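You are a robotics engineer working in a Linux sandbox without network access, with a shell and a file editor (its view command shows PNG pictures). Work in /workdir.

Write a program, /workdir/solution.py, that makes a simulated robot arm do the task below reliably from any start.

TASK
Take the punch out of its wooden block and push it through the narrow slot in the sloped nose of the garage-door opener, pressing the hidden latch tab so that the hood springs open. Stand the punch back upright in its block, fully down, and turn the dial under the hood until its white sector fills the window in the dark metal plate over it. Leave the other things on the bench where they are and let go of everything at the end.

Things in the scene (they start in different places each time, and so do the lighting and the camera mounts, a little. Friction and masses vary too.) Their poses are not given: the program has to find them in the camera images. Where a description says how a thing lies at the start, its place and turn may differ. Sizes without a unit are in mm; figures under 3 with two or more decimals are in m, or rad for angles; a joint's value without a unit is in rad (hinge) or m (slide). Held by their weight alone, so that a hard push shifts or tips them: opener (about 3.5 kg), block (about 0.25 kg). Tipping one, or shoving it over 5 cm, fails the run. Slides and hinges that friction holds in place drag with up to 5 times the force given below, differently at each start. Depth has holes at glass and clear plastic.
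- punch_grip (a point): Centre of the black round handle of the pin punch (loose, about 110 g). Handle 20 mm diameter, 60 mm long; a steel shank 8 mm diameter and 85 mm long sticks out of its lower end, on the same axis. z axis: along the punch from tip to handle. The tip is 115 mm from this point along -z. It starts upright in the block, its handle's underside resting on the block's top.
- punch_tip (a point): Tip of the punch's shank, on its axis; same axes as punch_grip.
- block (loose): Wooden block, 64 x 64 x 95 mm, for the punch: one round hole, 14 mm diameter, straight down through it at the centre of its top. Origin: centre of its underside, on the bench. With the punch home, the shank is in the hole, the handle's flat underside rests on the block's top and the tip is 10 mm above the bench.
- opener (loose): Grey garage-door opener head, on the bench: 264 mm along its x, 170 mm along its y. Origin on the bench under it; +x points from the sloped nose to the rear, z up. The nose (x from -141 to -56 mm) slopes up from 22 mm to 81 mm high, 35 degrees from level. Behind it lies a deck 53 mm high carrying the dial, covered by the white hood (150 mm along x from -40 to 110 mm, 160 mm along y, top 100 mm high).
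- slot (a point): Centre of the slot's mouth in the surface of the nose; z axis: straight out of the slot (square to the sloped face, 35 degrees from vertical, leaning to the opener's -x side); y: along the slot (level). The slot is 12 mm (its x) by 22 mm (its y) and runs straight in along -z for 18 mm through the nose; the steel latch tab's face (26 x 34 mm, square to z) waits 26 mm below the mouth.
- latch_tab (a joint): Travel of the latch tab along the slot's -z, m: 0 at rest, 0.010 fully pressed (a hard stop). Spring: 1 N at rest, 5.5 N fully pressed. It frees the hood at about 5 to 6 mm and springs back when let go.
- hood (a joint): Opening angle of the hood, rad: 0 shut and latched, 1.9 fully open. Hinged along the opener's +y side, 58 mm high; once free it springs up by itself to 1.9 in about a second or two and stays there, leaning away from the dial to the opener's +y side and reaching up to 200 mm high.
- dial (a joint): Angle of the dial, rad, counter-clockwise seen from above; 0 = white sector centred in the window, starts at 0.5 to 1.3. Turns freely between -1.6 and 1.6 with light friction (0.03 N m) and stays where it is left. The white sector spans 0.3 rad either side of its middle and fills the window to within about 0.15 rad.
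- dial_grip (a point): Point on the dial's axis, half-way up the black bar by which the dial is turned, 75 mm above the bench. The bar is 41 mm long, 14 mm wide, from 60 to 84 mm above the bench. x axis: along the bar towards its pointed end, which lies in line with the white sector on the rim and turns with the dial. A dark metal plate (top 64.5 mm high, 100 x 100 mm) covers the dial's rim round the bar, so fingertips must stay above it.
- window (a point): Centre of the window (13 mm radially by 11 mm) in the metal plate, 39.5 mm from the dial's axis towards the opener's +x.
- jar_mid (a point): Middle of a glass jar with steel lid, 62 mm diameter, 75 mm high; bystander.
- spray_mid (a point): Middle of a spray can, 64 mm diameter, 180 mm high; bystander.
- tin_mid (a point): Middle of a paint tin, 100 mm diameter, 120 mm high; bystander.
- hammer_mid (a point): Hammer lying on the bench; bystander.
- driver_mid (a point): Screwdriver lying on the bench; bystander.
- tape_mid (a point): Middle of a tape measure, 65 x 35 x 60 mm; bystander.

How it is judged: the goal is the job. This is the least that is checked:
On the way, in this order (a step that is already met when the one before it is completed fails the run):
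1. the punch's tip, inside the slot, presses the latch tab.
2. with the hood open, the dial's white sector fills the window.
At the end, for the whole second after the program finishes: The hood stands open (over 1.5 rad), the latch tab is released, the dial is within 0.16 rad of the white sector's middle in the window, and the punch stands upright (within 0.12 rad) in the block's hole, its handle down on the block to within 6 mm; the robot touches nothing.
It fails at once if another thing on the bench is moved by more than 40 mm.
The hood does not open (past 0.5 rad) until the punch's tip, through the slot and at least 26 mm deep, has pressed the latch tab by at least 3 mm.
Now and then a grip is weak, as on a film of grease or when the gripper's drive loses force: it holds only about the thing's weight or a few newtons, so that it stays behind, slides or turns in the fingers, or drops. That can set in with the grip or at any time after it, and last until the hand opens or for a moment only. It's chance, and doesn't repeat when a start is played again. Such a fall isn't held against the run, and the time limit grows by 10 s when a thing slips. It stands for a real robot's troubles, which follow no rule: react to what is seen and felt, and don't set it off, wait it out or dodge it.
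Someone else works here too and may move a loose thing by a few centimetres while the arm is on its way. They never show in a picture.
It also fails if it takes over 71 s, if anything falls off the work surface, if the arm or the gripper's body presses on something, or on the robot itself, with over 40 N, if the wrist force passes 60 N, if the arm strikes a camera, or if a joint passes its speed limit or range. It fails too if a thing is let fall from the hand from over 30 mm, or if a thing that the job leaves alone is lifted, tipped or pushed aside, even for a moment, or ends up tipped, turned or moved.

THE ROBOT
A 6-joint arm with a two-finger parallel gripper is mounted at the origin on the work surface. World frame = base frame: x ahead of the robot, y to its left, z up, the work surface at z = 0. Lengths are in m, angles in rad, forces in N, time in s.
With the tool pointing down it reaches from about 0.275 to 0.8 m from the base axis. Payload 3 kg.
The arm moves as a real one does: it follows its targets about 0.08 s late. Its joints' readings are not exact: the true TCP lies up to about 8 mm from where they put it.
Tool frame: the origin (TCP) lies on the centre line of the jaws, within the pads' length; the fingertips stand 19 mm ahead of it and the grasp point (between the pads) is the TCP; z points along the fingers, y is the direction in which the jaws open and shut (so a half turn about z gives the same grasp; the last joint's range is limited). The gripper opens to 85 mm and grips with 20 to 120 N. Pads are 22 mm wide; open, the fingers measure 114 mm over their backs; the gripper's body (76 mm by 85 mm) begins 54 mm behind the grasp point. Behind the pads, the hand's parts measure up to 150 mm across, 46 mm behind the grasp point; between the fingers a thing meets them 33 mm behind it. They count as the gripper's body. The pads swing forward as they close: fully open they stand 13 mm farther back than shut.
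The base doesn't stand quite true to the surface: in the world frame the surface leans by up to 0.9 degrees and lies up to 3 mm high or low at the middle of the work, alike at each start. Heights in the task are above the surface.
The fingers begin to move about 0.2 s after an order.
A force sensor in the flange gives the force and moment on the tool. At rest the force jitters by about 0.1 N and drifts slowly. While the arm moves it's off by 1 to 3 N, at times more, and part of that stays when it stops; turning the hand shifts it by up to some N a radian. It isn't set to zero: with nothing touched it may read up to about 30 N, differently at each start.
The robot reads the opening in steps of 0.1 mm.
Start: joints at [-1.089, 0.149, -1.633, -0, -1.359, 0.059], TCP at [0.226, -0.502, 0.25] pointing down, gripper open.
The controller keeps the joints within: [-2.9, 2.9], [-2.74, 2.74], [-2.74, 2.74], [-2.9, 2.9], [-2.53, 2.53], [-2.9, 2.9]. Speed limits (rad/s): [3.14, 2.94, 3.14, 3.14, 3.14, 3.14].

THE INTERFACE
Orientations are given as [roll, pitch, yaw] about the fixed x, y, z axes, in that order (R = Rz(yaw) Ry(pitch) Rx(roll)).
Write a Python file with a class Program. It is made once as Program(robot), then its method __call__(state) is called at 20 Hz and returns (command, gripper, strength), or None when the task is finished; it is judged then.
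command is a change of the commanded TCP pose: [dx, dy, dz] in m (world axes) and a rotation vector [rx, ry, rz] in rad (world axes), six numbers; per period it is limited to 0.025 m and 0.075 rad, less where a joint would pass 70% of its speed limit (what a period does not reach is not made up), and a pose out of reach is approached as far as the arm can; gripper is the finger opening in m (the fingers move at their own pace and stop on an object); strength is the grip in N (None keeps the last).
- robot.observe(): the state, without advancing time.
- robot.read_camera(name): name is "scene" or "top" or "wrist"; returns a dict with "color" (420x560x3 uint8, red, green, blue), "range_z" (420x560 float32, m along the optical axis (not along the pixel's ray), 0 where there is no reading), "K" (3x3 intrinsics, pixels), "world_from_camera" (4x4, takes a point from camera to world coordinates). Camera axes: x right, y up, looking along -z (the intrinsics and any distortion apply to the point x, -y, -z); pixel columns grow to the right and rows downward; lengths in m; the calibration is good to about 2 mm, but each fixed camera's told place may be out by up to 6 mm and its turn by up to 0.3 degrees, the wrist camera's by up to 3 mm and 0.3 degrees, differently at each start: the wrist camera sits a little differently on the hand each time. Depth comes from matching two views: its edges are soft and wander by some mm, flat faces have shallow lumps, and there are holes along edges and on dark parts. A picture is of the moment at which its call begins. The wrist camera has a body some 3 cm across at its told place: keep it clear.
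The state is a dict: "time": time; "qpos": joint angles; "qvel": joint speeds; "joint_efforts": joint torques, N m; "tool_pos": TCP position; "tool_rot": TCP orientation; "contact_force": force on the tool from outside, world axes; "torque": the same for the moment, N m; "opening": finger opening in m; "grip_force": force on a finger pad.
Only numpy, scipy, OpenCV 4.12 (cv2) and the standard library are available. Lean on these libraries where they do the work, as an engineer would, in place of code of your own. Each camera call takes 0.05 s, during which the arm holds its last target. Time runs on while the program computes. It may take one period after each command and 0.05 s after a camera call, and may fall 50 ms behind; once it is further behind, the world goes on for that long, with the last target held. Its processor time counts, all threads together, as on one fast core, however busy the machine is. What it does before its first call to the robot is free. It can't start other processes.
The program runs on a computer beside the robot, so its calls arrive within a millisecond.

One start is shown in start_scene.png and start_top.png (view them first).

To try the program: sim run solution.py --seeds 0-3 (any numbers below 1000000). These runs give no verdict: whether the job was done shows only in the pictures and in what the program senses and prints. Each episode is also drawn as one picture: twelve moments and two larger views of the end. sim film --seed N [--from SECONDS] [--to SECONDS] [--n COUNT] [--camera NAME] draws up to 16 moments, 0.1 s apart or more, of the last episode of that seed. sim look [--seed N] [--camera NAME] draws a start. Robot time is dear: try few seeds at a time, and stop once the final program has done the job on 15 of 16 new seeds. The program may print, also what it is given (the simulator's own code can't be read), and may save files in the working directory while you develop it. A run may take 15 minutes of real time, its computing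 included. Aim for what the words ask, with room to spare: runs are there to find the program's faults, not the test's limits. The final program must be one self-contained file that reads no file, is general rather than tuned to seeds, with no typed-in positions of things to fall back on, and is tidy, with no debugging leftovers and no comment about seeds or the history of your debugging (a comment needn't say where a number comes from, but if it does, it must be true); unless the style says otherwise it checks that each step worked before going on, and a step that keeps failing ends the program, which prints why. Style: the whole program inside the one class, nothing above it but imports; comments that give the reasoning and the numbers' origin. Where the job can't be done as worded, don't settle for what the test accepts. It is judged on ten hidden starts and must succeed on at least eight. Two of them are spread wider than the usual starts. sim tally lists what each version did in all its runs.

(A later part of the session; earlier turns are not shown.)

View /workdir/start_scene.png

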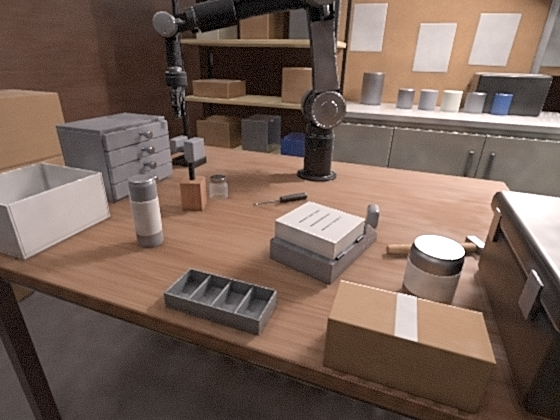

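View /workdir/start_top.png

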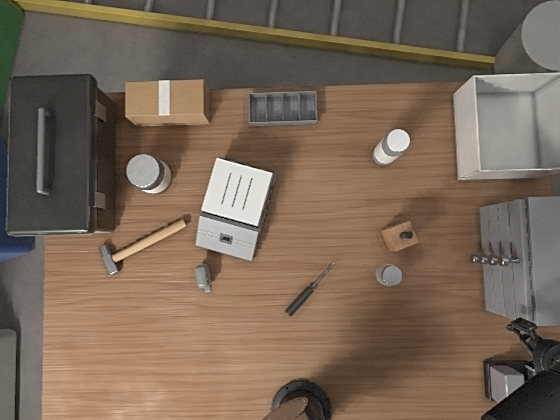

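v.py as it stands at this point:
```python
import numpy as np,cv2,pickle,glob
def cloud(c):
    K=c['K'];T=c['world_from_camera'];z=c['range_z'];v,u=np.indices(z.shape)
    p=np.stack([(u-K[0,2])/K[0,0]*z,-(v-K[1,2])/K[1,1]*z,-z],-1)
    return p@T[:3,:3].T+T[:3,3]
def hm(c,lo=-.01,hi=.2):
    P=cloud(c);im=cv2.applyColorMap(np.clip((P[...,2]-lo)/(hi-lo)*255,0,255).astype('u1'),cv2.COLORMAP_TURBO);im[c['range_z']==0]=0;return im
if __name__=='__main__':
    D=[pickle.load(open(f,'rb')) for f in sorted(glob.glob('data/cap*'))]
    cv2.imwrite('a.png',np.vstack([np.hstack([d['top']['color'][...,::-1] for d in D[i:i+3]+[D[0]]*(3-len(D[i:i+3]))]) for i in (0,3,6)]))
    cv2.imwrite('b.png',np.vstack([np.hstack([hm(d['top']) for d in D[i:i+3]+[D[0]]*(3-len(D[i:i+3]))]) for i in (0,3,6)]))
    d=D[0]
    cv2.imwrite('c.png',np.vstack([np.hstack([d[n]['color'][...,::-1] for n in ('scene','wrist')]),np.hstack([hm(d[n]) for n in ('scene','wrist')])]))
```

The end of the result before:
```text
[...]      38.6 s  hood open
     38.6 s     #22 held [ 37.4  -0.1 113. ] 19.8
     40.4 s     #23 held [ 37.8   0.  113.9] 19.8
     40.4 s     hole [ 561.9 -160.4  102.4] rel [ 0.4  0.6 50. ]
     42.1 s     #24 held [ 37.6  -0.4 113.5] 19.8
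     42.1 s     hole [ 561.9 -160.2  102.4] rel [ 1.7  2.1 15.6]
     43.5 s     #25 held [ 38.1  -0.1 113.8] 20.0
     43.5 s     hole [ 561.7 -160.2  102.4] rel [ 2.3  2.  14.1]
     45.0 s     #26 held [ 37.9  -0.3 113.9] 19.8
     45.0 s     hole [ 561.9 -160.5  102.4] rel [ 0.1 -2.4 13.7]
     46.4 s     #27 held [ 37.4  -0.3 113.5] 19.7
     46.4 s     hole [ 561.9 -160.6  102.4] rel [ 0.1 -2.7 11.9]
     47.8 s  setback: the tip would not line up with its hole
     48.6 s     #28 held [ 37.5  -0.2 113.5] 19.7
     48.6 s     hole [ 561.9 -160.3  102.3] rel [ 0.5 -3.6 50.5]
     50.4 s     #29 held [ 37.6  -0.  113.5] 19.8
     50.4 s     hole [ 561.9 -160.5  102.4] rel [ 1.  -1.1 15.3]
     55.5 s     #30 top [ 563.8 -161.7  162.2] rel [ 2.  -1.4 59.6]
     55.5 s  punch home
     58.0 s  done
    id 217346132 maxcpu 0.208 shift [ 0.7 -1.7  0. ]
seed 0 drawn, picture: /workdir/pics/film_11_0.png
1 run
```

```bash
cd /workdir; cat > lg.py <<'E'
import sys,glob,pickle,numpy as np
from scipy.spatial.transform import Rotation as Rot
from solution import Program
np.set_printoptions(precision=1,suppress=True,linewidth=220,floatmode='fixed',sign=' ')
f=sorted(glob.glob('data/run_*%s.pkl'%(sys.argv[1] if sys.argv[1]!='last' else '')))[-1]
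log,pics=pickle.load(open(f,'rb'));a,b=map(float,sys.argv[2:4]);P=Program(None)
for l0,l in zip(log,log[1:]):
    if a<=l['time']<=b:
        R=Rot.from_euler('xyz',l['tool_rot']).as_matrix();e=np.r_[l['tool_pos']-l0['aim'][0],P.turn_between(l0['aim'][1],R)];J=P.forward(l['qpos'])[2]
        h=l['held'][0] if l['held'] else np.zeros(3)
        print('%.2f'%l['time'],l['names'][-2][:6] if len(l['names'])>1 else '','e',(e[:3]+(R-l0['aim'][1])@h)*1e3,'dq',np.linalg.solve(J,e)*1e3,'trq',np.linalg.solve(J,l0['trim'])*1e3,'F',l['contact_force'],*(['tau',l['joint_efforts']] if len(sys.argv)>4 else ['%.1f %.0f'%(l['opening']*1e3,l['grip_force'])]))
E
python3 lg.py last 8.4 13.3 t; python3 lg.py last 29.3 30.8;python3 lg.py last 35 38
cat > pv.py <<'E'
import sys,glob,pickle,cv2,numpy as np
from v import *
f=sorted(glob.glob('data/run_*%s.pkl'%(sys.argv[1] if sys.argv[1]!='last' else '')))[-1]
log,pics=pickle.load(open(f,'rb'))
ims=[np.vstack([pics[int(n)]['color'][...,::-1],hm(pics[int(n)],0,.2)]) for n in sys.argv[2:]]
cv2.imwrite('a.png',np.hstack(ims))
E
python3 pv.py last 20 -2 -1
```

View /workdir/a.png

```text
8.40 travel e [ 1.5 -2.8  5.3] dq [-12.9   8.4  23.1  12.0 -23.5 -18.8] trq [ 0.2  0.3  0.2 -0.1  0.1  0.1] F [ -0.7   7.3 -15.7] tau [  5.0 -18.9  21.4  -4.9   1.9   0.8]
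8.45 travel e [ 0.1 -0.2  4.0] dq [ -6.0   2.2  13.6   9.9 -15.3 -11.2] trq [ 0.2  0.3  0.2 -0.0  0.1  0.1] F [ -1.0   7.6 -15.8] tau [  4.7 -18.1  20.1  -5.2   2.0   0.7]
8.50 travel e [-0.4  1.4  3.2] dq [-1.3 -1.6  7.3  7.3 -9.1 -5.6] trq [ 0.1  0.2  0.2 -0.0  0.1  0.0] F [  0.1   7.6 -16.1] tau [  5.8 -20.5  17.4  -5.1   2.1   0.8]
8.55 wait e [-0.3  1.9  2.7] dq [ 1.0 -2.9  4.1  4.7 -5.1 -2.0] trq [ 0.1  0.2  0.2 -0.0  0.0  0.0] F [ -0.0   7.2 -16.1] tau [  7.9 -26.0  13.9  -4.7   2.3   0.7]
8.60 wait e [ 0.2  1.8  2.6] dq [ 1.4 -3.0  3.2  3.0 -3.2 -0.4] trq [ 0.1  0.2  0.2 -0.0  0.0  0.0] F [  0.5   6.5 -15.9] tau [  8.9 -23.7  11.1  -4.6   2.5   0.8]
8.65 wait e [ 0.6  1.7  2.8] dq [ 1.4 -3.0  3.1  2.1 -2.5  0.1] trq [ 0.1  0.2  0.2 -0.0  0.0  0.0] F [  0.3   6.4 -16.0] tau [  6.8 -20.1   9.8  -4.7   2.7   0.7]
8.70 move e [ 0.8  1.7  2.9] dq [ 1.4 -3.0  3.1  1.6 -2.1  0.3] trq [ 0.1  0.2  0.2 -0.0  0.0  0.0] F [  0.2   6.8 -15.8] tau [  5.7 -17.6   8.6  -4.8   2.7   0.8]
8.80 move e [ 1.0  1.6  3.1] dq [ 1.5 -3.3  3.0  0.7 -1.8  0.4] trq [-0.1  0.8 -0.5 -0.4  0.5 -0.0] F [  0.5   6.9 -15.6] tau [  3.5 -10.8   7.1  -4.8   2.7   0.7]
8.85 move e [ 0.4  1.4  3.3] dq [ 2.1 -5.0  2.0  0.6 -3.0  0.8] trq [-0.4  1.4 -1.0 -0.5  0.7 -0.1] F [  0.1   7.1 -16.0] tau [ 0.7  0.5  8.4 -4.9  2.9  0.7]
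8.90 move e [-0.7  1.5  4.2] dq [ 3.6 -8.8  0.7  0.7 -5.8  1.6] trq [-0.7  2.1 -1.4 -0.5  1.0 -0.2] F [ -0.2   6.6 -15.6] tau [-4.4 18.5  9.4 -4.9  3.3  0.5]
8.95 move e [-2.1  2.0  5.5] dq [  5.9 -13.3  -0.2   1.2  -9.6   3.1] trq [-1.1  3.1 -1.5 -0.5  1.2 -0.3] F [ -1.2   6.3 -15.1] tau [-12.6  27.5   9.3  -5.0   3.6   0.1]
9.00 move e [-3.4  2.8  6.5] dq [  8.6 -16.6  -0.7   1.8 -13.0   4.9] trq [-1.8  4.5 -1.4 -0.5  1.7 -0.6] F [ -0.7   6.5 -14.5] tau [-16.7  30.4   9.1  -5.1   3.6  -0.6]
9.05 move e [-4.2  2.9  6.6] dq [  9.5 -17.5  -1.0   2.3 -15.0   5.3] trq [-2.9  6.2 -1.2 -0.5  2.3 -1.2] F [ -1.1   6.6 -15.2] tau [-16.4  28.1   9.1  -5.1   3.5  -0.8]
9.10 move e [-4.5  2.3  5.7] dq [  8.7 -16.1  -1.3   2.5 -15.3   4.5] trq [-4.0  7.8 -0.9 -0.6  3.0 -1.8] F [ -0.5   7.2 -15.5] tau [-15.3  22.0  10.3  -5.0   3.3  -0.8]
9.15 move e [-4.7  1.2  4.0] dq [  6.8 -13.2  -1.9   2.4 -14.6   3.5] trq [-5.0  9.0 -0.5 -0.6  3.7 -2.2] F [  0.5   7.3 -15.2] tau [-13.9  14.9  12.1  -5.0   3.1  -0.8]
9.20 move e [-4.9 -0.1  2.1] dq [  4.5  -9.8  -2.5   2.3 -13.3   2.5] trq [-5.5  9.7 -0.0 -0.7  4.3 -2.4] F [  0.2   6.3 -16.1] tau [-12.6   8.7  14.7  -4.9   3.0  -0.8]
9.25 move e [-4.7 -1.4  0.1] dq [  2.1  -5.9  -3.1   1.9 -11.0   1.6] trq [-5.7  9.7  0.6 -0.8  4.7 -2.4] F [  0.2   6.8 -15.7] tau [-11.5   3.1  17.9  -4.9   2.9  -0.8]
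9.30 move e [-4.2 -2.5 -2.0] dq [-0.3 -1.6 -3.7  1.1 -7.4  0.7] trq [-5.5  9.1  1.2 -0.7  4.9 -2.4] F [  0.2   6.5 -16.6] tau [-10.5  -2.8  21.7  -4.8   2.5  -0.7]
9.35 move e [-3.4 -3.3 -4.0] dq [-2.4  2.8 -4.0  0.2 -2.9 -0.1] trq [-5.0  8.1  1.9 -0.7  4.9 -2.3] F [  1.0   6.8 -16.7] tau [-9.7 -7.9 25.9 -4.7  2.3 -0.8]
9.40 move e [-2.5 -3.7 -5.4] dq [-3.9  6.3 -4.1 -0.6  1.0 -0.8] trq [-4.2  6.7  2.7 -0.5  4.6 -2.1] F [ -0.1   6.6 -16.3] tau [ -9.3 -10.2  30.3  -4.6   2.1  -0.8]
9.45 settle e [-1.8 -3.7 -5.9] dq [-4.5  7.7 -4.1 -1.1  3.4 -1.2] trq [-3.3  5.1  3.5 -0.3  4.1 -1.9] F [ -0.3   6.7 -16.5] tau [-9.7 -8.5 34.5 -4.6  2.3 -0.8]
9.50 settle e [-1.1 -3.3 -5.3] dq [-4.4  7.7 -3.1 -1.2  3.9 -1.3] trq [-2.4  3.5  4.3 -0.1  3.3 -1.7] F [ -0.6   6.6 -16.8] tau [ -7.0 -18.7  33.5  -4.7   2.4  -0.8]
9.55 settle e [-0.1 -2.7 -4.1] dq [-4.4  7.7 -1.1 -1.2  3.9 -1.3] trq [-1.5  2.0  4.9  0.2  2.5 -1.4] F [ -0.1   6.7 -16.3] tau [ -3.7 -31.3  31.7  -4.5   2.1  -0.7]
9.60 settle e [ 1.1 -2.1 -2.9] dq [-4.4  7.6  1.0 -1.2  3.8 -1.3] trq [-0.6  0.5  5.1  0.4  1.8 -1.1] F [  0.3   6.4 -15.4] tau [ -0.5 -43.8  30.3  -4.2   1.6  -0.7]
9.65 settle e [ 2.0 -1.6 -1.7] dq [-4.4  7.0  2.5 -1.2  3.9 -1.3] trq [ 0.3 -1.0  4.9  0.7  1.0 -0.9] F [  0.1   6.1 -15.9] tau [  3.1 -45.6  30.0  -4.0   1.0  -0.6]
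9.70 settle e [ 2.8 -1.3 -0.3] dq [-4.4  5.0  3.3 -1.1  3.9 -1.3] trq [ 1.2 -2.4  4.4  0.9  0.3 -0.6] F [  0.1   6.5 -16.4] tau [  7.0 -43.1  30.1  -3.7   0.3  -0.4]
9.75 settle e [ 3.3 -1.0  1.2] dq [-4.4  2.4  3.4 -1.1  3.8 -1.3] trq [ 2.0 -3.4  3.8  1.1 -0.5 -0.4] F [ -0.2   6.2 -16.4] tau [ 11.4 -39.6  30.1  -3.3  -0.5  -0.2]
9.80 settle e [ 3.8 -0.7  2.5] dq [-4.4 -0.1  3.4 -1.1  3.9 -1.3] trq [ 2.9 -3.8  3.1  1.3 -1.2 -0.1] F [  0.3   6.5 -16.2] tau [ 14.7 -36.7  28.9  -3.0  -1.4  -0.1]
9.85 settle e [ 4.1  0.0  3.6] dq [-3.5 -2.1  3.4 -1.1  3.9 -1.3] trq [ 3.8 -3.8  2.5  1.6 -2.0  0.2] F [  0.5   6.7 -15.6] tau [ 13.5 -35.0  27.4  -2.6  -2.4   0.1]
9.90 settle e [ 3.8  0.7  4.1] dq [-1.9 -3.4  3.4 -1.1  2.7 -1.3] trq [ 4.5 -3.3  1.8  1.8 -2.8  0.4] F [ -0.1   6.9 -16.0] tau [ 12.6 -34.4  25.5  -2.1  -2.2   0.4]
9.95 settle e [ 2.9  1.1  4.1] dq [-0.2 -3.8  3.4 -1.1  0.5 -1.3] trq [ 4.9 -2.7  1.1  2.0 -3.3  0.7] F [  0.1   6.6 -15.8] tau [ 12.0 -34.8  23.4  -1.6  -1.7   0.6]
10.00 settle e [ 2.2  1.5  4.0] dq [ 1.3 -3.8  3.4 -1.1 -1.2 -1.3] trq [ 4.9 -1.9  0.5  2.2 -3.4  1.0] F [  0.1   6.5 -16.2] tau [ 11.5 -32.1  20.9  -1.1  -1.6   0.9]
10.05 settle e [ 1.8  1.9  3.9] dq [ 2.4 -3.8  3.4 -1.2 -1.9 -0.4] trq [ 4.7 -1.1 -0.2  2.5 -3.2  1.2] F [ -0.2   6.9 -16.3] tau [ 11.3 -28.1  18.1  -0.5  -1.7   0.8]
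10.10 settle e [ 1.7  2.2  3.9] dq [ 3.1 -3.8  3.4 -1.2 -2.0  0.1] trq [ 4.2 -0.3 -0.9  2.7 -2.8  1.3] F [  0.1   6.8 -15.8] tau [ 11.2 -23.7  15.0   0.2  -1.8   0.8]
10.15 settle e [ 1.6  2.3  3.9] dq [ 3.3 -3.8  3.4 -1.1 -2.0  0.4] trq [ 3.6  0.4 -1.6  2.9 -2.4  1.3] F [  0.3   7.0 -16.1] tau [ 11.3 -18.6  11.6   0.8  -1.8   0.8]
10.20 settle e [ 1.6  2.3  3.9] dq [ 3.3 -3.8  3.4 -1.2 -2.0  0.7] trq [ 2.9  1.2 -2.2  3.2 -2.0  1.2] F [  0.3   6.7 -16.0] tau [ 10.0 -12.8   7.9   1.5  -1.6   0.8]
10.25 settle e [ 1.5  2.2  3.8] dq [ 3.3 -3.8  3.2 -1.2 -2.0  0.8] trq [ 2.3  1.9 -2.9  3.4 -1.6  1.1] F [  0.1   7.0 -15.4] tau [ 8.4 -6.3  6.0  2.3 -1.5  0.7]
10.30 settle e [ 0.9  1.9  3.1] dq [ 3.3 -3.8  2.0 -1.2 -2.1  0.8] trq [ 1.6  2.7 -3.6  3.6 -1.1  0.9] F [  0.6   6.6 -15.5] tau [ 6.6  1.0  7.3  3.0 -1.3  0.8]
10.35 settle e [-0.1  1.4  2.1] dq [ 3.3 -3.8  0.2 -0.9 -2.1  0.8] trq [ 1.0  3.5 -3.9  3.9 -0.7  0.8] F [  0.4   6.2 -15.9] tau [ 4.4  9.1  8.7  3.2 -1.0  0.8]
10.40 settle e [-1.2  1.3  0.8] dq [ 3.3 -3.5 -1.4  0.5 -2.1  0.8] trq [ 0.3  4.3 -4.0  4.1 -0.3  0.6] F [  0.0   7.3 -15.7] tau [ 2.1 11.0  9.2  2.5 -0.7  0.7]
10.45 move e [-2.2  1.2 -0.6] dq [ 3.3 -2.3 -2.3  1.7 -2.1  0.8] trq [-0.3  5.1 -3.7  3.9  0.2  0.4] F [  0.1   7.5 -16.3] tau [-0.7  8.7  9.5  2.3 -0.4  0.7]
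10.55 move e [-3.2  0.8 -2.7] dq [ 3.3  1.0 -3.0  2.0 -2.0  0.9] trq [-1.0  5.6 -3.2  3.6  0.6  0.3] F [  0.3   7.1 -15.6] tau [-4.9  4.4  9.0  2.5  0.3  0.6]
10.60 move e [-3.5  0.7 -3.3] dq [ 3.5  2.1 -3.2  1.8 -1.8  1.3] trq [-1.7  5.4 -2.6  3.2  1.0  0.1] F [  0.6   7.0 -15.4] tau [-9.0  4.1 10.3  2.5  0.7  0.5]
10.65 move e [-3.7  0.6 -3.8] dq [ 3.8  2.7 -3.7  1.3 -1.4  2.1] trq [-2.3  5.0 -2.0  2.8  1.4 -0.1] F [  0.6   6.8 -15.3] tau [-13.7   3.5  12.5   2.5   1.0   0.2]
10.70 move e [-3.7  0.4 -4.0] dq [ 3.8  2.8 -4.2  0.9 -0.9  3.0] trq [-3.0  4.4 -1.3  2.4  1.8 -0.4] F [  0.8   7.0 -15.3] tau [-13.9   3.8  15.5   2.5   1.3  -0.2]
10.75 move e [-3.6 -0.2 -4.1] dq [ 2.8  2.7 -4.6  0.6 -0.5  3.7] trq [-3.7  3.8 -0.6  2.2  2.0 -0.8] F [ -0.2   7.0 -15.3] tau [-12.9   3.2  19.1   2.5   1.5  -0.8]
10.80 move e [-3.4 -1.0 -4.2] dq [ 1.2  2.6 -4.9  0.6 -0.3  2.6] trq [-4.2  3.2  0.3  1.9  2.2 -1.4] F [ -0.1   6.9 -15.6] tau [-12.1   1.3  23.2   2.5   1.7  -0.7]
10.85 settle e [-3.3 -1.8 -4.2] dq [-0.5  2.5 -4.9  0.7 -0.2  1.4] trq [-4.4  2.7  1.2  1.8  2.3 -1.8] F [ -0.1   7.1 -15.7] tau [-11.5  -1.0  27.6   2.5   2.0  -0.8]
10.90 settle e [-3.1 -2.5 -4.2] dq [-1.8  2.5 -5.0  0.7 -0.2  0.3] trq [-4.3  2.2  2.2  1.6  2.4 -2.1] F [  0.3   7.2 -15.6] tau [-11.1  -3.9  32.3   2.5   2.2  -0.8]
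10.95 settle e [-2.8 -2.8 -4.0] dq [-2.7  2.5 -4.6  0.7 -0.2 -0.4] trq [-3.9  1.7  3.2  1.5  2.4 -2.1] F [  0.2   7.0 -16.3] tau [-11.0  -7.0  34.1   2.4   2.5  -0.8]
11.00 settle e [-1.9 -2.5 -3.1] dq [-3.0  2.5 -3.0  0.7 -0.2 -0.8] trq [-3.4  1.2  4.1  1.3  2.4 -2.0] F [  0.4   7.0 -16.8] tau [-11.0 -10.7  32.8   2.3   2.8  -0.8]
11.05 settle e [-0.7 -1.9 -1.9] dq [-3.1  2.5 -0.8  0.8 -0.2 -1.0] trq [-2.8  0.7  4.7  1.2  2.5 -1.9] F [  0.6   7.0 -16.1] tau [-10.3 -14.7  31.2   2.1   3.1  -0.8]
11.10 settle e [ 0.5 -1.3 -0.7] dq [-3.0  2.5  1.3  0.8  0.0 -1.0] trq [-2.1  0.2  4.8  1.0  2.6 -1.6] F [ -0.2   6.1 -16.4] tau [ -8.8 -19.2  30.1   2.0   3.0  -0.8]
11.15 settle e [ 1.5 -0.6  0.2] dq [-3.0  2.5  2.7  0.8  1.2 -1.0] trq [-1.5 -0.2  4.6  0.9  2.6 -1.4] F [ -0.4   6.9 -16.5] tau [ -7.2 -24.2  29.7   1.8   2.5  -0.8]
11.20 settle e [ 2.0 -0.3  0.6] dq [-3.1  2.5  3.2  0.8  1.8 -1.0] trq [-0.9 -0.7  4.1  0.7  2.3 -1.2] F [ -0.2   7.0 -16.5] tau [ -5.3 -29.7  29.8   1.5   2.5  -0.7]
11.25 settle e [ 2.1 -0.3  0.6] dq [-3.0  2.5  3.3  0.8  1.8 -1.0] trq [-0.3 -1.2  3.4  0.6  2.0 -1.0] F [ -0.3   6.6 -16.7] tau [ -3.2 -35.6  29.4   1.3   2.4  -0.6]
11.30 settle e [ 2.1 -0.3  0.6] dq [-3.0  2.5  3.3  0.8  1.8 -1.0] trq [ 0.3 -1.7  2.8  0.4  1.6 -0.8] F [ -0.3   6.7 -16.5] tau [ -0.7 -41.9  28.0   1.0   2.3  -0.6]
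11.35 settle e [ 2.1 -0.3  0.7] dq [-3.0  2.2  3.3  0.8  1.8 -1.0] trq [ 0.9 -2.2  2.1  0.3  1.3 -0.6] F [ -0.5   6.9 -16.7] tau [  2.0 -43.0  26.4   0.7   2.0  -0.4]
11.40 settle e [ 2.3 -0.2  1.3] dq [-3.0  1.2  3.3  0.8  1.8 -1.0] trq [ 1.5 -2.6  1.5  0.1  0.9 -0.4] F [ -0.3   6.7 -16.3] tau [  5.1 -40.9  24.5   0.4   1.8  -0.3]
11.45 settle e [ 2.6 -0.0  2.0] dq [-3.0 -0.2  3.3  0.8  1.8 -1.0] trq [ 2.1 -2.9  0.8 -0.0  0.6 -0.2] F [ -0.2   6.8 -16.8] tau [  8.4 -38.6  22.3   0.0   1.5  -0.2]
11.50 settle e [ 2.8  0.1  2.7] dq [-3.0 -1.5  3.3  0.8  1.8 -1.0] trq [ 2.7 -2.8  0.2 -0.2  0.2  0.0] F [ -0.2   7.0 -17.0] tau [ 12.0 -36.9  19.8  -0.3   1.1  -0.0]
11.55 settle e [ 3.0  0.2  3.2] dq [-3.0 -2.4  3.3  0.8  1.8 -1.0] trq [ 3.3 -2.5 -0.5 -0.4 -0.1  0.2] F [  0.3   7.1 -16.2] tau [ 14.9 -36.1  16.9  -0.7   0.8   0.2]
11.60 settle e [ 3.0  0.6  3.5] dq [-2.2 -2.9  3.3  0.8  1.8 -1.0] trq [ 3.9 -2.0 -1.2 -0.5 -0.5  0.4] F [ -0.2   6.8 -16.1] tau [ 13.3 -36.0  13.8  -1.1   0.4   0.3]
11.65 settle e [ 2.8  1.4  3.5] dq [-0.9 -2.9  3.3  0.8  1.8 -1.0] trq [ 4.4 -1.4 -1.8 -0.7 -0.8  0.6] F [  0.0   6.9 -15.8] tau [ 12.5 -34.9  10.3  -1.5  -0.1   0.5]
11.70 settle e [ 2.6  2.1  3.5] dq [ 0.5 -2.9  3.3  0.8  1.8 -1.0] trq [ 4.6 -0.9 -2.5 -0.8 -1.2  0.8] F [  0.1   6.5 -16.3] tau [ 11.9 -32.1   6.5  -2.0  -0.6   0.7]
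11.75 settle e [ 2.2  2.6  3.2] dq [ 1.7 -2.9  2.8  0.8  1.8 -1.0] trq [ 4.5 -0.3 -3.1 -1.0 -1.6  1.1] F [  0.6   6.2 -15.9] tau [ 11.6 -29.0   6.4  -2.5  -1.2   1.0]
11.80 settle e [ 1.4  2.6  2.4] dq [ 2.5 -2.9  1.3  0.7  1.8 -0.0] trq [ 4.1  0.3 -3.6 -1.1 -1.9  1.3] F [  0.7   7.0 -15.9] tau [ 11.3 -25.2   7.8  -3.0  -1.7   0.8]
11.85 move e [ 0.4  2.3  1.4] dq [ 2.9 -2.9 -0.4  0.8  1.8  0.4] trq [ 3.6  0.9 -3.9 -1.3 -2.3  1.3] F [  0.1   6.5 -15.9] tau [ 11.3 -21.0   9.0  -3.6  -2.4   0.8]
11.95 move e [-1.5  1.2 -0.1] dq [ 3.0 -3.0 -2.7  0.7 -0.5  0.9] trq [ 3.1  1.6 -3.8 -1.4 -2.6  1.2] F [  1.1   6.8 -16.4] tau [ 11.5 -14.4   9.4  -4.6  -1.7   0.8]
12.00 move e [-2.0  0.9 -0.4] dq [ 3.1 -3.0 -3.1  0.6 -1.2  1.1] trq [ 2.5  2.2 -3.3 -1.6 -2.5  1.1] F [  0.6   6.8 -16.2] tau [ 9.9 -8.6  9.4 -5.1 -1.7  0.8]
12.05 move e [-2.0  0.8 -0.4] dq [ 3.2 -3.1 -3.3  0.3 -1.4  1.5] trq [ 1.9  2.7 -2.7 -1.7 -2.2  0.9] F [  0.3   6.8 -16.2] tau [ 7.9 -2.2 10.5 -5.6 -1.8  0.7]
12.10 move e [-1.9  0.6 -0.3] dq [ 3.3 -3.2 -3.4 -0.5 -1.4  1.9] trq [ 1.2  3.4 -2.1 -1.8 -1.9  0.7] F [  0.4   6.7 -16.3] tau [ 5.8  5.0 12.2 -5.0 -1.8  0.5]
12.15 move e [-1.7  0.3 -0.1] dq [ 3.4 -3.3 -3.5 -1.8 -1.3  2.2] trq [ 0.6  4.0 -1.4 -1.8 -1.6  0.4] F [  0.7   6.8 -15.8] tau [ 3.3 11.1 14.4 -4.4 -1.9  0.2]
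12.20 move e [-1.8  0.2 -0.5] dq [ 3.4 -2.6 -3.6 -2.2 -1.2  2.4] trq [-0.1  4.6 -0.7 -1.4 -1.3 -0.0] F [  0.6   7.0 -15.6] tau [ 0.5  9.7 16.8 -4.4 -1.8 -0.1]
12.25 settle e [-2.1  0.0 -1.2] dq [ 3.4 -1.2 -3.7 -2.3 -1.2  2.5] trq [-0.7  5.2 -0.0 -1.0 -1.1 -0.5] F [  0.3   7.5 -15.7] tau [-2.5  7.3 19.6 -4.2 -1.8 -0.5]
12.30 settle e [-2.4 -0.2 -2.1] dq [ 3.4  0.4 -3.7 -2.3 -1.2  2.5] trq [-1.4  5.4  0.7 -0.6 -0.8 -0.9] F [ -0.2   7.4 -16.1] tau [-5.8  5.1 22.6 -3.8 -1.7 -0.9]
12.35 settle e [-2.7 -0.3 -2.8] dq [ 3.4  1.8 -3.7 -2.3 -1.2  1.4] trq [-2.1  5.3  1.5 -0.1 -0.6 -1.4] F [  0.3   7.4 -15.7] tau [-9.4  3.5 26.1 -3.4 -1.6 -0.8]
12.40 settle e [-2.8 -0.3 -3.3] dq [ 3.4  2.7 -3.7 -2.3 -1.2  0.6] trq [-2.8  5.0  2.2  0.3 -0.3 -1.7] F [ -0.4   7.2 -15.6] tau [-13.4   3.0  29.8  -2.9  -1.5  -0.8]
12.45 settle e [-2.9 -0.5 -3.4] dq [ 3.1  3.1 -3.6 -2.3 -1.2  0.0] trq [-3.5  4.4  2.9  0.8 -0.1 -1.9] F [ -0.3   7.1 -15.6] tau [-13.7   3.2  33.8  -2.2  -1.3  -0.8]
12.50 settle e [-2.3 -0.9 -3.1] dq [ 2.0  3.1 -2.9 -2.3 -1.2 -0.4] trq [-4.1  3.8  3.7  1.2  0.2 -1.8] F [  0.3   7.4 -15.9] tau [-12.7   1.4  33.4  -1.6  -1.1  -0.8]
12.55 settle e [-1.3 -1.2 -2.1] dq [ 0.5  3.0 -1.3 -2.3 -1.2 -0.7] trq [-4.5  3.2  4.3  1.7  0.4 -1.7] F [  0.1   7.3 -15.6] tau [-12.1  -1.4  31.9  -0.8  -0.8  -0.8]
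12.60 settle e [-0.1 -1.4 -1.1] dq [-0.9  3.0  0.6 -2.3 -1.2 -0.8] trq [-4.6  2.6  4.5  2.1  0.6 -1.6] F [  0.6   7.4 -15.7] tau [-11.6  -4.7  30.6  -0.1  -0.6  -0.8]
12.65 settle e [ 0.8 -1.6 -0.2] dq [-2.0  3.0  2.1 -2.3 -1.2 -0.8] trq [-4.4  2.0  4.4  2.6  0.9 -1.4] F [  0.2   7.2 -15.8] tau [-11.3  -8.5  29.9   0.9  -0.2  -0.8]
12.70 settle e [ 1.3 -1.7  0.2] dq [-2.7  3.0  2.9 -2.3 -1.2 -0.9] trq [-4.0  1.4  4.0  3.1  1.1 -1.2] F [  0.2   7.0 -16.1] tau [-11.1 -12.9  29.9   1.9   0.1  -0.8]
12.75 settle e [ 1.4 -1.9  0.3] dq [-3.0  3.0  3.0 -2.3 -1.2 -0.9] trq [-3.5  0.8  3.4  3.5  1.4 -1.1] F [ -0.2   7.0 -16.0] tau [-11.2 -17.7  30.0   2.9   0.4  -0.7]
12.80 settle e [ 1.4 -1.8  0.3] dq [-3.0  3.0  3.0 -2.0 -1.2 -0.9] trq [-2.8  0.2  2.8  4.0  1.6 -0.9] F [  0.2   7.3 -16.0] tau [-10.4 -23.1  28.8   3.2   0.8  -0.7]
12.85 settle e [ 1.0 -1.4  0.0] dq [-3.1  3.0  3.0 -0.2 -1.2 -0.8] trq [-2.2 -0.4  2.2  4.4  1.9 -0.7] F [ -0.2   7.0 -16.0] tau [ -9.0 -29.1  27.4   2.5   1.2  -0.6]
12.90 settle e [ 0.7 -1.1 -0.2] dq [-3.1  3.0  3.0  1.3 -1.2 -0.8] trq [-1.6 -1.0  1.6  4.4  2.1 -0.6] F [  0.1   7.0 -15.9] tau [ -7.4 -35.6  25.7   2.3   1.7  -0.4]
12.95 settle e [ 0.6 -0.9 -0.3] dq [-3.1  3.0  3.0  1.9 -1.2 -0.9] trq [-1.0 -1.6  1.0  4.2  2.4 -0.4] F [ -0.1   6.6 -16.0] tau [ -5.5 -42.8  23.7   2.4   2.1  -0.4]
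13.00 settle e [ 0.7 -0.8 -0.1] dq [-3.1  2.7  3.0  2.1 -1.2 -0.8] trq [-0.4 -2.2  0.4  3.8  2.6 -0.2] F [  0.4   6.6 -16.0] tau [ -3.4 -43.4  21.6   2.4   2.6  -0.3]
13.05 settle e [ 0.9 -0.7  0.5] dq [-3.1  1.5  3.0  2.1 -1.3 -0.8] trq [ 0.2 -2.8 -0.2  3.3  2.9 -0.0] F [  0.4   6.6 -16.0] tau [ -0.9 -41.0  19.1   2.3   3.1  -0.1]
13.10 settle e [ 1.3 -0.5  1.4] dq [-3.0 -0.1  3.0  2.1 -0.9 -0.9] trq [ 0.8 -3.0 -0.8  2.9  3.1  0.1] F [  0.3   7.2 -16.5] tau [  1.8 -38.7  16.3   2.1   3.1   0.0]
13.15 settle e [ 2.1  0.0  2.3] dq [-3.1 -1.5  3.0  2.1  0.6 -0.8] trq [ 1.4 -3.0 -1.4  2.5  3.3  0.3] F [  0.6   6.7 -16.2] tau [  4.8 -36.8  13.2   1.9   2.7   0.1]
13.20 settle e [ 2.6  0.3  2.9] dq [-3.1 -2.5  3.0  2.1  1.6 -0.9] trq [ 2.0 -2.7 -2.0  2.1  3.2  0.5] F [  0.1   6.9 -15.7] tau [  8.1 -35.8   9.9   1.5   2.5   0.3]
13.25 move e [ 2.8  0.4  3.2] dq [-3.1 -3.0  3.0  2.1  1.8 -0.8] trq [ 2.7 -2.2 -2.6  1.7  2.9  0.6] F [ -0.1   6.7 -16.1] tau [ 11.7 -35.8   6.2   1.1   2.6   0.5]
29.30 settle e [ 1.4 -1.4  0.4] dq [-2.6  2.8  2.9 -1.8 -0.6  0.3] trq [-3.0 -0.8  3.5  3.4  0.5 -0.4] F [  0.2   7.0 -16.5] 18.3 78
29.35 settle e [ 1.4 -1.4  0.4] dq [-2.6  2.8  2.9 -1.8 -0.6  0.3] trq [-2.5 -1.3  2.9  3.8  0.7 -0.5] F [  0.2   7.2 -15.9] 18.3 78
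29.40 settle e [ 1.2 -1.2  0.2] dq [-2.6  2.8  2.9 -0.7 -0.6  0.4] trq [-1.9 -1.9  2.3  4.1  0.8 -0.6] F [ -0.0   6.8 -16.4] 18.3 78
29.45 settle e [ 1.0 -0.7  0.3] dq [-2.6  2.1  2.9  1.0 -0.6  0.3] trq [-1.4 -2.5  1.7  4.3  0.9 -0.6] F [ -0.1   7.0 -16.5] 18.3 78
29.50 settle e [ 1.1 -0.4  0.9] dq [-2.6  0.7  2.9  1.8 -0.6  0.3] trq [-0.9 -2.9  1.2  4.1  1.0 -0.7] F [ -0.2   7.4 -16.2] 18.3 78
29.55 settle e [ 1.4 -0.2  1.7] dq [-2.6 -0.8  2.9  2.0 -0.6  0.3] trq [-0.4 -3.0  0.6  3.7  1.2 -0.8] F [ -0.3   7.4 -16.5] 18.3 78
29.60 settle e [ 1.6 -0.1  2.4] dq [-2.6 -2.0  2.9  2.0 -0.6  0.3] trq [ 0.1 -2.9  0.0  3.3  1.3 -0.8] F [ -0.4   7.0 -16.6] 18.3 78
29.65 settle e [ 1.8  0.0  2.8] dq [-2.6 -2.8  2.9  2.0 -0.6  0.3] trq [ 0.7 -2.5 -0.5  2.9  1.4 -0.9] F [  0.2   7.0 -16.9] 18.3 78
29.70 settle e [ 1.8  0.0  2.9] dq [-2.6 -3.1  2.9  2.0 -0.6  0.3] trq [ 1.2 -1.9 -1.1  2.5  1.5 -1.0] F [  0.3   6.9 -16.8] 18.3 78
29.75 move e [ 1.8  0.0  2.9] dq [-2.6 -3.1  2.9  2.0 -0.6  0.3] trq [ 1.7 -1.3 -1.7  2.1  1.6 -1.0] F [  0.5   7.2 -16.6] 18.3 78
29.80 move e [ 1.6  0.1  3.2] dq [-2.2 -3.9  2.8  2.0 -1.4  0.5] trq [ 2.2 -0.7 -2.3  1.7  1.8 -1.1] F [  0.0   6.9 -16.4] 18.3 78
29.85 move e [ 1.0  0.3  4.1] dq [-1.2 -6.3  2.5  2.2 -3.6  1.0] trq [ 2.7 -0.1 -2.9  1.3  1.9 -1.2] F [  0.5   7.3 -16.7] 18.3 78
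29.90 move e [-0.1  0.3  4.9] dq [ 0.2 -9.5  1.4  2.3 -6.6  1.7] trq [ 3.2  0.7 -3.4  0.9  2.2 -1.3] F [ -0.0   7.3 -16.8] 18.3 78
29.95 move e [-0.9  0.8  5.2] dq [  1.6 -12.1  -0.2   2.5  -7.3   1.1] trq [ 3.4  2.0 -3.8  0.5  2.9 -1.5] F [ -0.1   7.1 -16.0] 18.3 78
30.00 move e [-1.1  1.7  4.7] dq [  2.9 -12.4  -1.6   2.7  -5.5   0.8] trq [ 3.4  3.8 -3.8 -0.0  3.7 -1.6] F [  0.1   7.0 -16.1] 18.3 78
30.05 move e [-1.6  2.5  3.3] dq [  4.3 -10.3  -2.6   2.9  -3.5   0.5] trq [ 3.1  5.7 -3.5 -0.5  4.2 -1.6] F [  0.5   6.8 -15.8] 18.3 78
30.10 move e [-2.3  3.0  1.3] dq [ 5.7 -7.1 -3.1  3.2 -2.3  0.3] trq [ 2.5  7.2 -3.0 -1.1  4.3 -1.5] F [ -0.3   6.6 -14.9] 18.3 78
30.15 move e [-3.3  3.4 -0.7] dq [ 7.0 -3.6 -3.6  3.4 -1.8  0.2] trq [ 1.6  8.1 -2.4 -1.7  4.2 -1.4] F [ -0.3   6.9 -15.3] 18.3 78
30.20 move e [-4.1  3.6 -2.4] dq [ 8.3 -0.8 -4.1  2.9 -1.6  0.2] trq [ 0.5  8.2 -1.7 -2.4  3.9 -1.3] F [ -0.3   7.4 -16.0] 18.3 78
30.25 move e [-4.7  3.2 -2.9] dq [ 8.9  0.1 -4.2  1.6 -2.9  0.0] trq [-0.9  7.7 -0.9 -3.0  3.6 -1.2] F [-18.9  15.5  18.5] 18.3 82
30.30 move e [ 0.7 -0.7 -0.9] dq [-1.1  2.6  0.0 -1.6  2.3 -0.3] trq [-0.9  7.7 -0.9 -3.0  3.6 -1.1] F [-11.4  10.6  14.4] 18.3 81
30.35 move e [ 0.9 -0.8 -1.6] dq [-1.2  4.2 -0.0 -2.3  3.5 -0.6] trq [-0.9  7.8 -0.9 -3.0  3.6 -1.1] F [-12.5  11.9   9.5] 18.3 81
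30.40 move e [ 1.1 -0.9 -2.5] dq [-1.8  6.3  0.1 -2.4  5.0 -1.0] trq [-0.9  7.8 -0.9 -3.0  3.6 -1.1] F [-10.7  10.9   3.8] 18.3 81
30.45 move e [ 1.8 -1.1 -4.0] dq [-3.1 10.3  0.6 -2.6  8.5 -1.8] trq [-0.9  7.8 -0.9 -3.0  3.6 -1.1] F [-10.6  10.7   2.5] 18.3 81
30.50 move e [ 3.1 -1.4 -6.5] dq [-5.3 16.9  1.4 -2.9 14.3 -3.1] trq [-0.9  7.8 -0.9 -3.0  3.6 -1.1] F [-10.9  10.8   3.0] 18.3 81
30.55 move e [ 4.5 -1.8 -9.6] dq [-7.9 24.8  2.2 -3.5 20.8 -4.8] trq [-0.9  7.8 -0.9 -3.0  3.6 -1.1] F [  0.9   6.4 -16.3] 18.3 78
30.60 move e [  4.8  -2.7 -12.2] dq [-9.8 30.5  2.1 -4.0 24.2 -6.9] trq [-0.9  7.7 -0.9 -3.0  3.7 -1.1] F [  1.1   6.7 -16.6] 18.3 78
30.65 move e [  4.0  -3.8 -13.6] dq [-10.6  32.4   1.3  -4.5  23.5  -6.5] trq [-0.9  7.7 -1.0 -2.9  3.7 -1.2] F [  0.0   6.7 -17.1] 18.3 78
30.70 move e [  3.4  -4.3 -13.4] dq [-10.5  31.1   0.5  -4.9  21.4  -6.3] trq [-0.9  7.6 -1.1 -2.9  3.7 -1.2] F [  0.1   7.1 -16.4] 18.3 78
30.75 move e [  3.4  -4.1 -12.2] dq [-9.9 28.4 -0.1 -5.3 20.4 -6.0] trq [-0.9  7.5 -1.3 -2.8  3.7 -1.3] F [ -1.0   7.4 -16.2] 18.3 78
30.80 move e [  3.8  -3.7 -10.9] dq [-9.1 25.6 -0.3 -5.6 20.0 -5.8] trq [-0.9  7.4 -1.4 -2.8  3.8 -1.4] F [  0.1   7.0 -16.3] 18.3 78
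35.00 settle e [-1.9  0.7 -0.4] dq [ 2.0 -2.8 -2.8  1.5 -1.3 -1.0] trq [ 4.4 -2.2 -2.5 -2.2 -0.2  1.1] F [  0.3   7.0 -16.5] 18.3 78
35.05 settle e [-1.7  0.7 -0.2] dq [ 2.7 -2.9 -2.8  0.3 -1.2 -0.1] trq [ 4.0 -1.6 -1.9 -2.5  0.1  1.3] F [  0.4   7.0 -16.3] 18.3 78
35.10 settle e [-1.5  0.5 -0.0] dq [ 3.0 -2.9 -2.8 -1.2 -1.2  0.3] trq [ 3.5 -1.0 -1.4 -2.6  0.3  1.3] F [  0.7   6.9 -16.1] 18.3 78
35.15 move e [-1.3  0.4  0.1] dq [ 3.0 -2.9 -2.8 -1.9 -1.2  0.6] trq [ 2.9 -0.4 -0.8 -2.3  0.6  1.2] F [  0.5   6.8 -16.5] 18.3 78
35.20 move e [-1.5  0.4  0.4] dq [ 3.3 -3.7 -2.9 -2.0 -2.0  0.9] trq [ 2.3  0.2 -0.3 -1.9  0.8  1.1] F [  0.2   7.0 -16.5] 18.3 78
35.25 move e [-2.1  0.6  1.3] dq [ 4.4 -6.2 -3.3 -1.8 -4.3  1.4] trq [ 1.7  0.7  0.3 -1.5  1.1  1.0] F [  0.1   7.0 -16.1] 18.3 78
35.30 move e [-2.9  0.8  2.4] dq [ 5.7 -9.4 -3.7 -1.7 -7.3  2.0] trq [ 1.0  1.5  0.9 -1.1  1.5  0.8] F [  0.2   7.0 -16.5] 18.3 78
35.35 move e [-3.6  1.2  3.2] dq [  7.1 -11.7  -4.1  -1.5  -9.3   2.7] trq [ 0.1  2.7  1.6 -0.8  2.3  0.5] F [  0.2   6.5 -15.3] 18.3 78
35.40 move e [-3.5  2.1  3.0] dq [  8.4 -11.6  -4.6  -1.3  -7.8   3.4] trq [-1.0  4.4  2.3 -0.4  3.6  0.1] F [ -0.2   6.9 -15.9] 18.3 78
35.45 move e [-3.1  2.6  2.1] dq [ 8.4 -9.4 -4.5 -1.1 -5.0  4.0] trq [-2.4  6.1  3.1 -0.1  4.5 -0.4] F [ -0.7   7.0 -15.7] 18.3 78
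35.50 move e [-2.2  2.5  1.3] dq [ 7.0 -6.2 -3.2 -0.9 -3.0  3.2] trq [-3.8  7.3  4.0  0.1  4.9 -1.1] F [ -0.3   6.7 -15.2] 18.3 78
35.55 move e [-1.2  1.9  0.8] dq [ 4.9 -3.0 -1.3 -0.7 -1.9  2.2] trq [-4.9  7.9  4.6  0.3  4.8 -1.6] F [ -0.1   6.7 -15.4] 18.3 78
35.60 move e [-0.3  1.0  0.5] dq [ 2.5 -0.6  0.5 -0.5 -1.4  1.3] trq [-5.6  7.9  4.8  0.5  4.6 -1.8] F [ -0.3   7.0 -15.8] 18.3 78
35.65 move e [ 0.4  0.2  0.5] dq [ 0.4  0.8  1.7 -0.3 -1.2  0.7] trq [-5.8  7.3  4.6  0.6  4.2 -2.0] F [  0.3   7.1 -16.1] 18.3 78
35.70 move e [ 0.8 -0.4  0.6] dq [-1.1  1.1  2.4 -0.0 -1.2  0.3] trq [-5.6  6.5  4.2  0.7  3.9 -2.0] F [ -0.5   7.0 -15.6] 18.3 78
35.75 move e [ 0.9 -0.8  0.8] dq [-2.0  0.7  2.4  0.2 -1.4 -0.0] trq [-5.1  5.7  3.7  0.8  3.5 -1.9] F [ -0.2   7.0 -15.9] 18.3 78
35.80 move e [ 0.9 -1.0  1.1] dq [-2.3 -0.1  2.1  0.4 -1.6 -0.1] trq [-4.4  4.9  3.1  0.8  3.2 -1.8] F [ -0.3   6.9 -15.7] 18.3 78
35.85 move e [ 0.7 -0.9  1.2] dq [-2.2 -1.1  1.6  0.6 -1.8 -0.2] trq [-3.6  4.2  2.6  0.8  2.9 -1.6] F [ -0.7   7.1 -15.6] 18.3 78
35.90 move e [ 0.6 -0.8  1.1] dq [-2.1 -1.1  1.3  0.8 -1.2 -0.3] trq [-2.9  3.8  2.1  0.7  2.6 -1.4] F [ -0.3   6.8 -15.0] 18.3 78
35.95 move e [ 0.9 -0.7  0.4] dq [-2.4  0.5  1.2  0.8  0.4 -0.5] trq [-2.3  3.5  1.8  0.6  2.5 -1.3] F [  0.1   7.4 -15.2] 18.3 78
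36.00 move e [ 1.0 -0.6 -0.4] dq [-2.5  2.1  1.2  0.8  1.8 -0.7] trq [-1.8  3.3  1.5  0.4  2.2 -1.2] F [  0.1   7.0 -15.0] 18.3 78
36.05 move e [ 0.9 -0.6 -0.7] dq [-2.5  2.7  1.3  0.8  2.0 -0.8] trq [-1.3  2.8  1.3  0.3  1.9 -1.0] F [  0.2   6.7 -15.2] 18.3 78
36.10 move e [ 0.9 -0.7 -0.3] dq [-2.2  1.8  1.1  0.3  1.3 -0.6] trq [-1.3  2.8  1.3  0.3  1.9 -1.0] F [  0.0   6.8 -14.9] 18.3 78
36.15 move e [ 0.4 -0.8  0.7] dq [-1.2 -0.7  0.6 -0.5 -1.0 -0.1] trq [-1.3  2.8  1.3  0.3  1.9 -1.0] F [ -0.1   6.9 -15.0] 18.3 78
36.20 move e [-0.2 -0.4  1.7] dq [ 0.1 -3.4  0.1 -0.6 -3.0  0.5] trq [-1.3  2.8  1.3  0.3  1.9 -1.0] F [ -0.1   6.6 -14.9] 18.3 78
36.25 move e [-0.4  0.1  2.0] dq [ 1.0 -4.6 -0.5 -0.3 -3.1  0.1] trq [-1.3  2.8  1.3  0.3  1.9 -1.0] F [ -0.3   6.9 -15.7] 18.3 78
36.30 move e [-0.3  0.4  2.0] dq [ 1.2 -4.6 -0.4 -0.1 -2.7  0.1] trq [-1.3  2.8  1.3  0.3  1.9 -1.0] F [ -0.1   7.2 -15.9] 18.3 78
36.35 move e [-0.2  0.4  1.9] dq [ 1.1 -4.1 -0.1  0.1 -2.6  0.1] trq [-1.3  2.8  1.3  0.3  1.8 -1.0] F [ -0.9   6.3 -15.6] 18.3 78
36.40 move e [-0.2  0.4  1.7] dq [ 1.0 -3.6  0.1  0.4 -2.7  0.1] trq [-1.3  2.8  1.3  0.3  1.8 -1.0] F [ -0.1   7.4 -16.0] 18.3 78
36.45 move e [-0.3  0.3  1.6] dq [ 0.8 -3.3  0.1  0.6 -2.7  0.1] trq [-1.2  2.8  1.3  0.3  1.8 -1.0] F [ -0.5   7.0 -15.9] 18.3 78
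36.50 move e [-0.2  0.1  1.6] dq [ 0.7 -3.2  0.1 -0.2 -2.7  0.1] trq [-1.2  2.8  1.3  0.3  1.8 -1.0] F [  0.0   7.1 -15.7] 18.3 78
36.55 move e [-0.1 -0.1  1.6] dq [ 0.6 -3.2  0.0 -0.7 -2.6  0.1] trq [-1.2  2.9  1.3  0.3  1.8 -1.0] F [  0.5   6.9 -15.4] 18.3 78
36.60 move e [-0.1 -0.1  1.6] dq [ 0.6 -3.2  0.0 -0.6 -2.6  0.1] trq [-1.2  2.9  1.3  0.3  1.8 -1.0] F [ -0.0   7.5 -15.6] 18.3 78
36.65 move e [-0.1 -0.0  1.6] dq [ 0.5 -3.2  0.0 -0.3 -2.6  0.1] trq [-1.2  2.9  1.3  0.3  1.8 -1.0] F [ -0.6   6.9 -16.1] 18.3 78
36.70 move e [-0.2 -0.0  1.6] dq [ 0.5 -3.3  0.0 -0.1 -2.6  0.1] trq [-1.2  2.9  1.3  0.3  1.8 -1.0] F [ -0.4   7.1 -15.3] 18.3 78
36.75 move e [-0.2  0.0  1.6] dq [ 0.5 -3.3  0.0  0.1 -2.7  0.1] trq [-1.2  2.9  1.4  0.3  1.8 -1.0] F [ -1.3   6.9 -14.6] 18.3 78
36.80 move e [-0.3  0.1  1.6] dq [ 0.5 -3.4  0.1  0.4 -2.9  0.1] trq [-1.2  2.9  1.4  0.3  1.8 -1.0] F [ -1.2   6.9 -13.4] 18.3 78
36.85 move e [-0.2  0.0  1.7] dq [ 0.5 -3.5  0.1  0.0 -3.0  0.1] trq [-1.2  2.9  1.4  0.3  1.8 -1.0] F [ -1.8   7.6 -13.1] 18.3 78
36.90 move e [-0.1  0.0  1.8] dq [ 0.6 -3.5  0.1 -0.4 -2.9  0.1] trq [-1.2  2.9  1.4  0.3  1.8 -1.0] F [ -1.7   7.9 -13.3] 18.3 78
36.95 move e [-0.2  0.0  1.7] dq [ 0.7 -3.5  0.0 -0.3 -3.0  0.1] trq [-1.2  2.9  1.4  0.3  1.8 -1.0] F [ -1.9   8.2 -12.5] 18.3 78
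37.00 move e [-0.0 -0.0  1.4] dq [ 0.4 -2.7  0.2 -0.3 -2.3 -0.1] trq [-1.2  2.9  1.4  0.3  1.8 -1.0] F [ -2.2   7.7 -12.1] 18.3 78
37.05 move e [ 0.5 -0.2  0.7] dq [-0.4 -0.5  0.8 -0.5 -0.6 -0.3] trq [-1.2  2.9  1.4  0.3  1.8 -1.0] F [ -2.6   7.3 -12.1] 18.3 78
37.10 move e [ 0.9 -0.3  0.0] dq [-1.0  1.5  1.3 -0.5  0.7 -0.6] trq [-1.2  2.9  1.4  0.3  1.7 -1.0] F [-7.2  9.0 -4.1] 18.3 79
37.15 wait e [ 0.2  0.0 -0.0] dq [-0.1  0.6  0.6  0.0 -0.1 -0.1] trq [-1.2  2.9  1.4  0.3  1.7 -1.0] F [-9.4  8.7 -2.5] 18.3 80
37.20 wait e [ 0.4  0.2  0.2] dq [-0.1  0.9  1.2  0.0 -0.1 -0.3] trq [-1.2  2.9  1.4  0.3  1.7 -1.0] F [-9.7  7.5 -3.4] 18.3 80
37.25 wait e [ 0.6  0.2  0.2] dq [-0.1  1.2  1.6  0.0 -0.2 -0.4] trq [-1.2  2.9  1.4  0.3  1.7 -1.0] F [-10.6   7.6  -2.8] 18.3 80
37.30 wait e [ 0.6  0.2  0.2] dq [-0.1  1.3  1.6  0.0 -0.2 -0.5] trq [-1.2  2.9  1.4  0.3  1.7 -1.0] F [-10.9   7.5  -2.3] 18.3 80
37.35 wait e [ 0.6  0.2  0.2] dq [-0.1  1.3  1.6  0.0 -0.2 -0.5] trq [-1.2  2.9  1.4  0.3  1.7 -1.0] F [-11.3   7.7  -2.4] 18.3 80
37.40 wait e [ 0.6  0.2  0.2] dq [-0.1  1.3  1.6  0.0 -0.1 -0.5] trq [-1.2  2.9  1.4  0.3  1.7 -1.0] F [-9.4  7.9 -3.7] 18.3 80
37.45 wait e [ 0.6  0.2  0.2] dq [-0.1  1.3  1.6  0.0 -0.1 -0.5] trq [-1.2  2.9  1.4  0.3  1.7 -1.0] F [-9.7  7.9 -3.9] 18.3 80
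37.50 move e [ 0.6  0.3  0.2] dq [-0.1  1.3  1.6  0.0 -0.1 -0.5] trq [-1.2  2.9  1.4  0.3  1.7 -1.0] F [-9.4  7.6 -3.6] 18.3 80
37.60 move e [ 0.7  0.2  0.0] dq [-0.2  1.7  1.7 -0.0  0.2 -0.6] trq [-1.2  2.9  1.4  0.3  1.7 -1.0] F [-9.8  7.9 -3.8] 18.3 80
37.65 move e [ 1.2  0.1 -0.6] dq [-0.9  3.7  2.2 -0.2  1.8 -0.9] trq [-1.2  2.9  1.4  0.3  1.7 -1.0] F [-9.6  7.8 -3.3] 18.3 80
37.70 move e [ 2.2 -0.2 -2.1] dq [-2.5  8.2  3.3 -0.5  5.5 -1.6] trq [-1.2  2.9  1.4  0.3  1.7 -1.0] F [-9.7  7.6 -3.8] 18.3 80
37.75 move e [ 4.0 -0.7 -4.6] dq [-5.2 15.6  5.1 -1.1 11.6 -2.8] trq [-1.2  2.9  1.4  0.3  1.7 -1.0] F [-9.2  7.6 -4.2] 18.3 80
37.80 move e [ 6.5 -1.4 -7.0] dq [-8.9 23.8  7.4 -1.9 19.0 -4.4] trq [-1.2  2.9  1.4  0.3  1.7 -1.0] F [ -3.5   8.4 -13.1] 18.3 79
37.85 move e [ 8.7 -2.8 -8.3] dq [-12.9  29.4   9.9  -2.7  23.2  -6.3] trq [-1.2  2.9  1.4  0.3  1.8 -1.0] F [ -5.0   8.8 -17.2] 18.3 78
37.90 move e [ 9.3 -4.2 -8.3] dq [-15.3  31.5  11.8  -3.5  22.0  -7.0] trq [-1.2  2.9  1.4  0.3  1.8 -1.0] F [ -6.3   8.7 -19.4] 18.3 78
37.95 move e [ 9.3 -5.2 -8.1] dq [-16.4  31.4  11.9  -4.3  20.4  -7.0] trq [-1.2  2.8  1.3  0.3  1.8 -1.0] F [ -4.6   8.7 -21.7] 18.3 78
38.00 move e [ 9.4 -5.7 -7.8] dq [-16.9  30.7  11.3  -5.1  20.4  -7.1] trq [-1.2  2.8  1.3  0.3  1.8 -1.0] F [ -5.4   9.1 -22.4] 18.2 78
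```

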